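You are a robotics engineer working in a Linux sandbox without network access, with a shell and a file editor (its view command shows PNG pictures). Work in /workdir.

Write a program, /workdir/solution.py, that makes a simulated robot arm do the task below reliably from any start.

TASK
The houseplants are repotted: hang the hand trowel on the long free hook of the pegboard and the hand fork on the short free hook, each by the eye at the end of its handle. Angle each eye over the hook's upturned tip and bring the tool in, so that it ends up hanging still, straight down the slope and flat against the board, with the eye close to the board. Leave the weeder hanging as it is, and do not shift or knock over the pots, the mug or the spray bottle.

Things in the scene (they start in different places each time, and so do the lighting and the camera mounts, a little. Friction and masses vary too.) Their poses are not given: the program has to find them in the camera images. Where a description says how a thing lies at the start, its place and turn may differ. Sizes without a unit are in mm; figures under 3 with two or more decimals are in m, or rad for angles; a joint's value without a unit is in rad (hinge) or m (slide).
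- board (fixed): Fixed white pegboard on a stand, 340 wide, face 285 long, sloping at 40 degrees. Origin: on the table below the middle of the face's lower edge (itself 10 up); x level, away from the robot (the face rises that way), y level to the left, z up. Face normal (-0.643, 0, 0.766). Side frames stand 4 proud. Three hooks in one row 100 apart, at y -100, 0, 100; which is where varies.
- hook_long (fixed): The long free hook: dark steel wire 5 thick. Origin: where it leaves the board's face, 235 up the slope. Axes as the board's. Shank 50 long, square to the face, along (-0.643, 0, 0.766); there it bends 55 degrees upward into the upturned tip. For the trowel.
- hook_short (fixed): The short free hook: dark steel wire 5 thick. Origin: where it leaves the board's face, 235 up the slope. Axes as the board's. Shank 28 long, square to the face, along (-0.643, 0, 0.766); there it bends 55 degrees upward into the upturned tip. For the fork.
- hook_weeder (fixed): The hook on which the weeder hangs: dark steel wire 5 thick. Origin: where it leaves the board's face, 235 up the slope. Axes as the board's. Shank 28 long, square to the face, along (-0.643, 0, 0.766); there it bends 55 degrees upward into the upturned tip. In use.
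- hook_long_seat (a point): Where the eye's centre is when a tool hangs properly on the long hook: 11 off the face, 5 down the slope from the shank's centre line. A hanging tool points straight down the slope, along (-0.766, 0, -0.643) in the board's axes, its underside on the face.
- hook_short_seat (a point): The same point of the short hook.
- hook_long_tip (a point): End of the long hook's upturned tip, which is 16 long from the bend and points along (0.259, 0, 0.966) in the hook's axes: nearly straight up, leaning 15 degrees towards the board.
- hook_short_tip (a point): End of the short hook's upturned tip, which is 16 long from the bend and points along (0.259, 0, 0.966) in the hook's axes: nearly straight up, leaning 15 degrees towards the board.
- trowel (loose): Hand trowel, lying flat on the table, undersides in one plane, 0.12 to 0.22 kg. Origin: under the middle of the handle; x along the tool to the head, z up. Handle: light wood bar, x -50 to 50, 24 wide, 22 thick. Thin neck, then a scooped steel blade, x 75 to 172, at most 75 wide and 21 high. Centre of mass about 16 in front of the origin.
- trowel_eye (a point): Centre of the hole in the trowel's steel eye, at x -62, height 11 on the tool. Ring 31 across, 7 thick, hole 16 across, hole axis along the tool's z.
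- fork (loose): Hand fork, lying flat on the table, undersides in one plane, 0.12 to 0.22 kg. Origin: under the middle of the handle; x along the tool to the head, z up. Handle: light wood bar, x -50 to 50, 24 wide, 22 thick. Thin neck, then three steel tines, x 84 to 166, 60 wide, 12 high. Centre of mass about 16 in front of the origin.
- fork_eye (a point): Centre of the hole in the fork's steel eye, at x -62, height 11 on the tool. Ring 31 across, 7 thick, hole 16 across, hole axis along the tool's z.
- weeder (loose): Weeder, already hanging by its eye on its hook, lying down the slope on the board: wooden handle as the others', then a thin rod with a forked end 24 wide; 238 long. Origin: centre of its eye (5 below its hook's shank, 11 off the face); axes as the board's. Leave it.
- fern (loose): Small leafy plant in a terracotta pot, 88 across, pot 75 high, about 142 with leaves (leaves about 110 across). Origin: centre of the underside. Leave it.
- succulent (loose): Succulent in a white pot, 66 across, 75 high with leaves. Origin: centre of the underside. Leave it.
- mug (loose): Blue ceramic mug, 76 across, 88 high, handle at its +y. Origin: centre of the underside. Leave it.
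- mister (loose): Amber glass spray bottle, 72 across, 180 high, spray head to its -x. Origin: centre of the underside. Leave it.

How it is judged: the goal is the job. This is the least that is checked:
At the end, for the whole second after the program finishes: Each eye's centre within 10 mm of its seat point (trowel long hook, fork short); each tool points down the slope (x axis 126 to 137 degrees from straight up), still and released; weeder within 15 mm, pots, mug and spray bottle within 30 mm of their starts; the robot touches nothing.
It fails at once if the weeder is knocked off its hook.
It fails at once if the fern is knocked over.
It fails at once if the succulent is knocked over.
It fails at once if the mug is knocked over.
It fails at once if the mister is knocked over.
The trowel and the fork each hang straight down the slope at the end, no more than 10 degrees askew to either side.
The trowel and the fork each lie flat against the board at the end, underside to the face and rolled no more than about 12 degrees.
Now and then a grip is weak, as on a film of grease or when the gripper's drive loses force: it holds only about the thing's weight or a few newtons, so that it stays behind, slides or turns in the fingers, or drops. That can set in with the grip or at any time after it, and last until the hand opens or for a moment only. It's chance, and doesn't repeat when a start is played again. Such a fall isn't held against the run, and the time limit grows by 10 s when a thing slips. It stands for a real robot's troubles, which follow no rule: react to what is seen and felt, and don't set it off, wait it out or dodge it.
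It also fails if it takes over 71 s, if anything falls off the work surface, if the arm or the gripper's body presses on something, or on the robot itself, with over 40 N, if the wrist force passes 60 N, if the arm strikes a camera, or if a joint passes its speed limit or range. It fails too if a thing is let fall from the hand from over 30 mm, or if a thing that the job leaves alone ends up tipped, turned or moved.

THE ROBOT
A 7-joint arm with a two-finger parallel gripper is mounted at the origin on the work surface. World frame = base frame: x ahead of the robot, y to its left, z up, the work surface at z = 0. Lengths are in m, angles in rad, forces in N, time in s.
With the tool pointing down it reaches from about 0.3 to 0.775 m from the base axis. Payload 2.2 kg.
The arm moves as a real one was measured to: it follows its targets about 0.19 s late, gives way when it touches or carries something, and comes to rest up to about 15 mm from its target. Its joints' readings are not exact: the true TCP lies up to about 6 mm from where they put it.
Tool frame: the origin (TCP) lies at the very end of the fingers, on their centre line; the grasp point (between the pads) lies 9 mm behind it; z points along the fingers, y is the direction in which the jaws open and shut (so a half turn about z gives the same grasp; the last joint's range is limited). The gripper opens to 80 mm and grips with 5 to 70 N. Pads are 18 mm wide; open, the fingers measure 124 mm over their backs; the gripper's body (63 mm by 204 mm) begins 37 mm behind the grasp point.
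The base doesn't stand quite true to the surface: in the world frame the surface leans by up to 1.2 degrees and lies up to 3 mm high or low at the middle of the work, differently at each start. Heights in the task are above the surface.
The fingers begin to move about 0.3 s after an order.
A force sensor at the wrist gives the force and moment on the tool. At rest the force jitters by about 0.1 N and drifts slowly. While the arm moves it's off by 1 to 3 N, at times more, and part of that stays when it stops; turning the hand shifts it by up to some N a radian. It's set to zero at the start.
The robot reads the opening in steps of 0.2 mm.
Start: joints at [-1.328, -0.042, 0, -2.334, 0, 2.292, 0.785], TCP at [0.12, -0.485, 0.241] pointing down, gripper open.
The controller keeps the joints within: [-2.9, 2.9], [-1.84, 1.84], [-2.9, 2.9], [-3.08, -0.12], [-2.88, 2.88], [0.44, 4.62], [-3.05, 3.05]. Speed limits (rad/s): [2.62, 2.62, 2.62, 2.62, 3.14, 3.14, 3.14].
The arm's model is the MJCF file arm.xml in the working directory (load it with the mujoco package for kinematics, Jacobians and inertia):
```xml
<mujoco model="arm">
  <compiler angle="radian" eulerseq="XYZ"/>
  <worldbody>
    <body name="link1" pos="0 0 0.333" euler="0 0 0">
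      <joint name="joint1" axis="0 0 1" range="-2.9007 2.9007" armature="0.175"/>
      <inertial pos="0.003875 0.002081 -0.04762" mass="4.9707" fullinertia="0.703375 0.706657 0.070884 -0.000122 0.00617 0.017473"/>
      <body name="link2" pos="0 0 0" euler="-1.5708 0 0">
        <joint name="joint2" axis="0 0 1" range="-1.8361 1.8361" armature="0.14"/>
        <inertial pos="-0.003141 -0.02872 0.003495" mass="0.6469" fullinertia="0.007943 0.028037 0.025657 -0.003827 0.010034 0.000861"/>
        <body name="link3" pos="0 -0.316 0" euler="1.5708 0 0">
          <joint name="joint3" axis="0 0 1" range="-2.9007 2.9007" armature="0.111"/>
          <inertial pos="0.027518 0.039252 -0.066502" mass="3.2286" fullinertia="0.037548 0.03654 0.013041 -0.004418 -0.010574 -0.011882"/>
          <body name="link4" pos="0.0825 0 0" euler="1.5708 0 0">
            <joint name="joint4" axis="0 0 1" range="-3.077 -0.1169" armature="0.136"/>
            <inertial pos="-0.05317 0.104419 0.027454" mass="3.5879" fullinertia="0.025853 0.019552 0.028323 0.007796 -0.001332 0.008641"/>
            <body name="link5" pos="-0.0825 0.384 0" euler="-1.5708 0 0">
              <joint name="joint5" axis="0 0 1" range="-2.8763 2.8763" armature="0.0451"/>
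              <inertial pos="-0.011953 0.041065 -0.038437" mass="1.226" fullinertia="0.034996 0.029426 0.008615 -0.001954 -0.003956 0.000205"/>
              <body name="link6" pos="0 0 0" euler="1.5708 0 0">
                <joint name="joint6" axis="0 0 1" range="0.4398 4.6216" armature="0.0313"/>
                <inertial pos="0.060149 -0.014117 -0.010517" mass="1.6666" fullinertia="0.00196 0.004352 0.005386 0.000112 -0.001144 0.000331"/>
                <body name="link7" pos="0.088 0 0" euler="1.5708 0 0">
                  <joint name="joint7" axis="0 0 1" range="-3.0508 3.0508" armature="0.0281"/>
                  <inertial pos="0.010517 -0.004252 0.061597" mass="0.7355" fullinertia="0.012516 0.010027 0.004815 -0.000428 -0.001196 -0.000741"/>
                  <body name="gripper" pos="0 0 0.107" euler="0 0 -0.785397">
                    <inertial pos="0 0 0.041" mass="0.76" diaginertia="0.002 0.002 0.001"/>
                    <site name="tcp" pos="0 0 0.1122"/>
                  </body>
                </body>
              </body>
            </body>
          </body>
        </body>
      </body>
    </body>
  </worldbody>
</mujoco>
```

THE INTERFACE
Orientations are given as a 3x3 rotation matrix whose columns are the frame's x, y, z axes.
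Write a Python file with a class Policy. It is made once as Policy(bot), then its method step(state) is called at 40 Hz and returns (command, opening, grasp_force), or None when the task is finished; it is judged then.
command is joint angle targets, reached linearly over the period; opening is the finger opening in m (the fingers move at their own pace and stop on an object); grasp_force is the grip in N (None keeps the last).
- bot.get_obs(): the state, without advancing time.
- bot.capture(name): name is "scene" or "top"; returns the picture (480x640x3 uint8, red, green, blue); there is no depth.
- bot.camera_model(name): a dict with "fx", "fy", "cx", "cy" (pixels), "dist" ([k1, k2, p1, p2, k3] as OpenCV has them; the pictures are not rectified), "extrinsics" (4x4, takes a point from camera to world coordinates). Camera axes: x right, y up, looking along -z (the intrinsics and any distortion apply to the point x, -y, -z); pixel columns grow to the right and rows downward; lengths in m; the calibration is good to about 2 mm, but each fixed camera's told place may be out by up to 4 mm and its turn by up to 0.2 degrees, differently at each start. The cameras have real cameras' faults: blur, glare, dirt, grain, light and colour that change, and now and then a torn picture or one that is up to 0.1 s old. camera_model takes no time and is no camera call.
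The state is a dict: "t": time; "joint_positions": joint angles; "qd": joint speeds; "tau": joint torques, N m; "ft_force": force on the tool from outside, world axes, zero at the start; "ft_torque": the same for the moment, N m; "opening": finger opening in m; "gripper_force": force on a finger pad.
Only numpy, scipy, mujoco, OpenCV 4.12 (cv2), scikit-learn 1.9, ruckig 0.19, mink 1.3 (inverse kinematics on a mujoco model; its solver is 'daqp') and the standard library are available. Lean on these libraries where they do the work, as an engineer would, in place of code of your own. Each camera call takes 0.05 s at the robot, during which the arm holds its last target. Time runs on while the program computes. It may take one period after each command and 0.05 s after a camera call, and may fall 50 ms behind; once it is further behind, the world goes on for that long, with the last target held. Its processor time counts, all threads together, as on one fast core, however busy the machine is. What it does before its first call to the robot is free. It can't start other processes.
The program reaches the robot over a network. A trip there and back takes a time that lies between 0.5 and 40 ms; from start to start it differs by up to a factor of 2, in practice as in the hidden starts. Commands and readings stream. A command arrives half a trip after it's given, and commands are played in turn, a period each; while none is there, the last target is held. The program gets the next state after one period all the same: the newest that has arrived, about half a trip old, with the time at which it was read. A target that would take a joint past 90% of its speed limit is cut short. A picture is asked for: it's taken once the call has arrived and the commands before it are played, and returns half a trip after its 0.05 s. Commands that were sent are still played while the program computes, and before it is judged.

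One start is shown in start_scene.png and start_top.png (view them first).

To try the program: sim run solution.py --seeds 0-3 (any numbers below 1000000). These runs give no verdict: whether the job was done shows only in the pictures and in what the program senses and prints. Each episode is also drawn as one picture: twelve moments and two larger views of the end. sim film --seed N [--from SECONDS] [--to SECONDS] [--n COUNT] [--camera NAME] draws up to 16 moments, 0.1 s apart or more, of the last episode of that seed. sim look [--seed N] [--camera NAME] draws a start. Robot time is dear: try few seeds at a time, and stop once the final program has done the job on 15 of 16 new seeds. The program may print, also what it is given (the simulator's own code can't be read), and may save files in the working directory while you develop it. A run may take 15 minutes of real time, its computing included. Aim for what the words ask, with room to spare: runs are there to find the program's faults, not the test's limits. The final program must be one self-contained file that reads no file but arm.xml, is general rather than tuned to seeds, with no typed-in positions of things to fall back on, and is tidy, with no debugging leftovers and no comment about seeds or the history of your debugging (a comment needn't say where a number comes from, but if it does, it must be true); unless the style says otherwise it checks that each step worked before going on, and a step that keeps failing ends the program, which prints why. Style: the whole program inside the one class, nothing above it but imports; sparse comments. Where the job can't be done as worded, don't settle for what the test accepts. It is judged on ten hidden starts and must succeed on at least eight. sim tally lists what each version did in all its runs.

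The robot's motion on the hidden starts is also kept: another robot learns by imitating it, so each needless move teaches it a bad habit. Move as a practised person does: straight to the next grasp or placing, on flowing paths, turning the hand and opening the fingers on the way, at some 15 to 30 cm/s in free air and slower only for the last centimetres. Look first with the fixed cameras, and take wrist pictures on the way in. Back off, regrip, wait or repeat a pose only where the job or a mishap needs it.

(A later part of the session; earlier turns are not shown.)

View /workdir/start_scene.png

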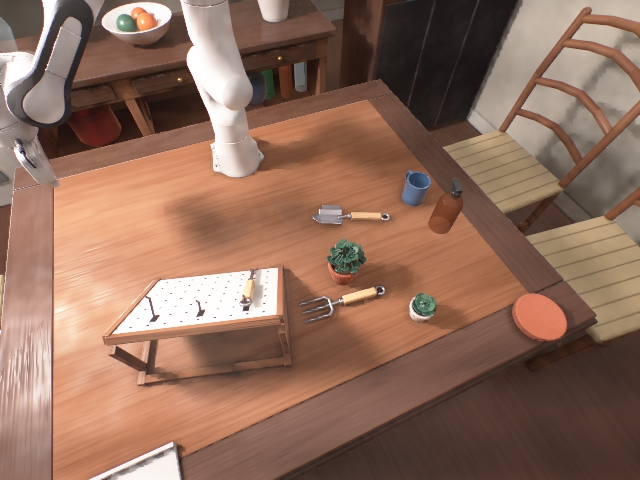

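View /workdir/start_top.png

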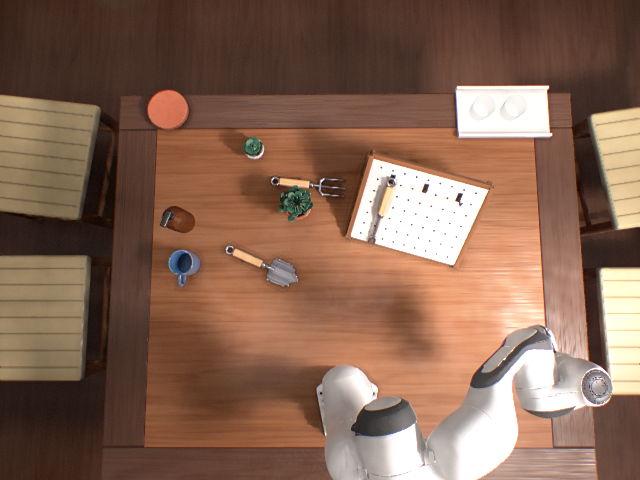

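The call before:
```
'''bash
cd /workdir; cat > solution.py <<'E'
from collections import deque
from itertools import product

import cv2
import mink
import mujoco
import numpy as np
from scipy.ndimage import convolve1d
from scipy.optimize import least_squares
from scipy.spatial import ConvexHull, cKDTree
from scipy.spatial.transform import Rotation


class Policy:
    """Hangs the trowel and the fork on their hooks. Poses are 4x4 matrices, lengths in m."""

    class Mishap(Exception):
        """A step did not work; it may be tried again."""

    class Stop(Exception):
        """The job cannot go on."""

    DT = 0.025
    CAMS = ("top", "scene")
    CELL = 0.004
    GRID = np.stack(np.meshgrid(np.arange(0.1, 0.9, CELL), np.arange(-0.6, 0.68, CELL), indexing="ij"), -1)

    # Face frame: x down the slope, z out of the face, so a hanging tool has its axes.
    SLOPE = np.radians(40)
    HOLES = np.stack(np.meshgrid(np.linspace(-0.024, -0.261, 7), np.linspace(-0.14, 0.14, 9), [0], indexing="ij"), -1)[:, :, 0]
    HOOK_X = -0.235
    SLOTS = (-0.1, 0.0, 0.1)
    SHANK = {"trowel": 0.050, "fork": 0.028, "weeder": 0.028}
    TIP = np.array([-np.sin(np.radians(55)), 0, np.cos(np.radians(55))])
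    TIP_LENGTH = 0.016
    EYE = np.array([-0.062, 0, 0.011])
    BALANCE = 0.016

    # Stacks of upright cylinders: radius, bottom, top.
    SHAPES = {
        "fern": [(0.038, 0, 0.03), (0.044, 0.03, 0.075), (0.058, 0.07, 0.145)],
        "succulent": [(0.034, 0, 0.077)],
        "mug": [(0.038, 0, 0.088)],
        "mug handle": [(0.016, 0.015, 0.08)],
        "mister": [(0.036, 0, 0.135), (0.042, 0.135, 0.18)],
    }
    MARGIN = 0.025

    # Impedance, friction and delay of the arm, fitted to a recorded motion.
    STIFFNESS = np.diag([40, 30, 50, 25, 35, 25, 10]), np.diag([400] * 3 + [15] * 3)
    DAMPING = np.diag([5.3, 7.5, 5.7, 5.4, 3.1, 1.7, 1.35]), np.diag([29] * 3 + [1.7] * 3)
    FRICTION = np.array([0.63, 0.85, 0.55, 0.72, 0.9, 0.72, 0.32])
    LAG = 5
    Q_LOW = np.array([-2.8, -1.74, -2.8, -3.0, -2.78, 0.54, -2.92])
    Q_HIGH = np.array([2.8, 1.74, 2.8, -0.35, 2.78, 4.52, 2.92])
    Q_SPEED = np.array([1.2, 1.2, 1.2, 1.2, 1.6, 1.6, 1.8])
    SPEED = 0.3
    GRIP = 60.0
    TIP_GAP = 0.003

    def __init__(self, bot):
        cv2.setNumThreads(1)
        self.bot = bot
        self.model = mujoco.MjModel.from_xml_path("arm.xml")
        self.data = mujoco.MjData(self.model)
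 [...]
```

View /workdir/z0.png

View /workdir/z1.png

```text
0 0.78 [0.0, -0.1, 0.1] trowel [1.29] fork [1.37] fern [0.71 0.41] succulent [0.93 0.77] mug [0.49 0.26] mister [0.63 0.23]
1 0.81 [-0.1, 0.1, 0.0] trowel [1.27] fork [1.33] fern [0.83 0.5 ] succulent [0.93 0.84] mug [0.41 0.1 ] mister [0.5  0.14]
2 0.82 [-0.1, 0.1, 0.0] trowel [1.28] fork [1.34] fern [0.85 0.42] succulent [0.92 0.79] mug [0.5  0.25] mister [0.65 0.24]
3 0.76 [-0.1, 0.1, 0.0] trowel [1.39] fork [1.37] fern [0.86 0.44] succulent [0.93 0.79] mug [0.45 0.13] mister [0.44 0.27]
4 0.76 [0.0, -0.1, 0.1] trowel [1.43] fork [1.36] fern [0.85 0.4 ] succulent [0.92 0.66] mug [0.47 0.13] mister [0.65 0.25]
5 0.79 [0.0, 0.1, -0.1] trowel [1.45] fork [1.42] fern [0.82 0.46] succulent [0.89 0.81] mug [0.38 0.22] mister [0.76 0.43]
6 0.66 [0.0, 0.1, -0.1] trowel [1.38] fork [1.3] fern [0.83 0.4 ] succulent [0.92 0.75] mug [0.54 0.15] mister [0.73 0.22]
7 0.51 [0.1, 0.0, -0.1] trowel [1.43] fork [1.33] fern [0.86 0.41] succulent [0.91 0.73] mug [0.53 0.08] mister [0.61 0.21]
8 0.60 [-0.1, 0.0, 0.1] trowel [1.4] fork [1.21] fern [0.86 0.42] succulent [0.91 0.81] mug [0.45 0.1 ] mister [0.71 0.28]
9 0.78 [-0.1, 0.0, 0.1] trowel [1.47] fork [1.32] fern [0.8 0.3] succulent [0.79 0.54] mug [0.64 0.15] mister [0.66 0.36]
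10 0.79 [0.0, 0.1, -0.1] trowel [1.39] fork [1.36] fern [0.84 0.39] succulent [0.93 0.76] mug [0.58 0.22] mister [0.74 0.23]
11 0.79 [0.1, -0.1, 0.0] trowel [1.09] fork [1.12] fern [0.59 0.25] succulent [0.5  0.48] mug [0.55 0.11] mister [0.58 0.32]
12 0.75 [-0.1, 0.1, 0.0] trowel [1.09] fork [1.32] fern [0.84 0.4 ] succulent [0.91 0.74] mug [0.4  0.18] mister [0.55 0.26]
13 0.76 [-0.1, 0.0, 0.1] trowel [1.23] fork [1.36] fern [0.87 0.38] succulent [0.92 0.63] mug [0.58 0.13] mister [0.6  0.24]
14 0.75 [0.0, 0.1, -0.1] trowel [1.41] fork [1.3] fern [0.82 0.36] succulent [0.92 0.69] mug [0.52 0.15] mister [0.69 0.26]
15 0.77 [0.0, -0.1, 0.1] trowel [1.38] fork [1.33] fern [0.87 0.37] succulent [0.93 0.66] mug [0.54 0.11] mister [0.5  0.23]
16 0.55 [-0.1, 0.1, 0.0] trowel [1.18] fork [1.27] fern [0.83 0.4 ] succulent [0.9  0.52] mug [0.36 0.13] mister [0.27 0.17]
17 0.49 [0.0, 0.1, -0.1] trowel [1.45] fork [1.08] fern [0.84 0.37] succulent [0.92 0.57] mug [0.68 0.2 ] mister [0.69 0.15]
18 0.48 [-0.1, 0.0, 0.1] trowel [1.21] fork [1.32] fern [0.84 0.43] succulent [0.87 0.82] mug [0.42 0.08] mister [0.64 0.37]
19 0.51 [-0.1, 0.1, 0.0] trowel [1.52] fork [1.02] fern [0.82 0.46] succulent [0.92 0.84] mug [0.46 0.16] mister [0.73 0.34]
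20 0.53 [0.0, 0.1, -0.1] trowel [1.46] fork [1.21] fern [0.84 0.49] succulent [0.93 0.86] mug [0.33 0.12] mister [0.7  0.25]
21 0.47 [0.1, 0.0, -0.1] trowel [1.34] fork [0.98] fern [0.86 0.4 ] succulent [0.93 0.64] mug [0.54 0.15] mister [0.23 0.11]
22 0.63 [0.0, -0.1, 0.1] trowel [1.37] fork [1.49] fern [0.84 0.51] succulent [0.91 0.86] mug [0.24 0.24] mister [0.73 0.29]
23 0.79 [0.1, -0.1, 0.0] trowel [1.44] fork [1.4] fern [0.85 0.44] succulent [0.93 0.85] mug [0.46 0.1 ] mister [0.72 0.24]
24 0.80 [0.1, -0.1, 0.0] trowel [1.38] fork [1.41] fern [0.83 0.39] succulent [0.92 0.8 ] mug [0.44 0.13] mister [0.73 0.26]
25 0.53 [0.0, 0.1, -0.1] trowel [1.39] fork [1.27] fern [0.85 0.37] succulent [0.93 0.59] mug [0.55 0.17] mister [0.38 0.13]
26 0.52 [0.1, -0.1, 0.0] trowel [1.39] fork [1.38] fern [0.84 0.36] succulent [0.92 0.46] mug [0.63 0.21] mister [0.75 0.25]
27 0.75 [-0.1, 0.1, 0.0] trowel [1.26] fork [1.49] fern [0.82 0.4 ] succulent [0.92 0.77] mug [0.52 0.26] mister [0.73 0.36]
28 0.82 [0.1, 0.0, -0.1] trowel [1.46] fork [1.26] fern [0.86 0.38] succulent [0.92 0.77] mug [0.55 0.15] mister [0.67 0.23]
29 0.80 [0.1, -0.1, 0.0] trowel [1.39] fork [1.1] fern [0.84 0.36] succulent [0.92 0.37] mug [0.67 0.2 ] mister [0.31 0.12]
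30 0.80 [-0.1, 0.0, 0.1] trowel [1.24] fork [1.48] fern [0.85 0.46] succulent [0.92 0.87] mug [0.36 0.18] mister [0.5  0.42]
31 0.81 [0.1, 0.0, -0.1] trowel [1.5] fork [1.3] fern [0.84 0.39] succulent [0.92 0.61] mug [0.63 0.22] mister [0.61 0.26]
32 0.63 [0.0, 0.1, -0.1] trowel [1.42] fork [1.4] fern [0.82 0.36] succulent [0.92 0.68] mug [0.53 0.17] mister [0.72 0.24]
33 0.52 [0.1, 0.0, -0.1] trowel [1.17] fork [1.4] fern [0.85 0.42] succulent [0.89 0.83] mug [0.51 0.23] mister [0.74 0.26]
34 0.58 [0.0, -0.1, 0.1] trowel [1.42] fork [1.37] fern [0.83 0.39] succulent [0.91 0.74] mug [0.4  0.08] mister [0.76 0.31]
35 0.57 [-0.1, 0.1, 0.0] trowel [1.28] fork [1.33] fern [0.8 0.4] succulent [0.91 0.76] mug [0.55 0.2 ] mister [0.69 0.28]
36 0.71 [0.1, -0.1, 0.0] trowel [1.45] fork [1.48] fern [0.83 0.36] succulent [0.85 0.73] mug [0.57 0.11] mister [0.65 0.22]
37 0.74 [0.0, -0.1, 0.1] trowel [1.28] fork [1.33] fern [0.8 0.3] succulent [0.8  0.28] mug [0.82 0.18] mister [0.76 0.26]
38 0.75 [-0.1, 0.1, 0.0] trowel [1.16] fork [1.34] fern [0.82 0.36] succulent [0.92 0.47] mug [0.47 0.19] mister [0.5  0.47]
39 0.76 [0.1, 0.0, -0.1] trowel [1.32] fork [1.2] fern [0.82 0.46] succulent [0.93 0.81] mug [0.46 0.14] mister [0.64 0.18]
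```

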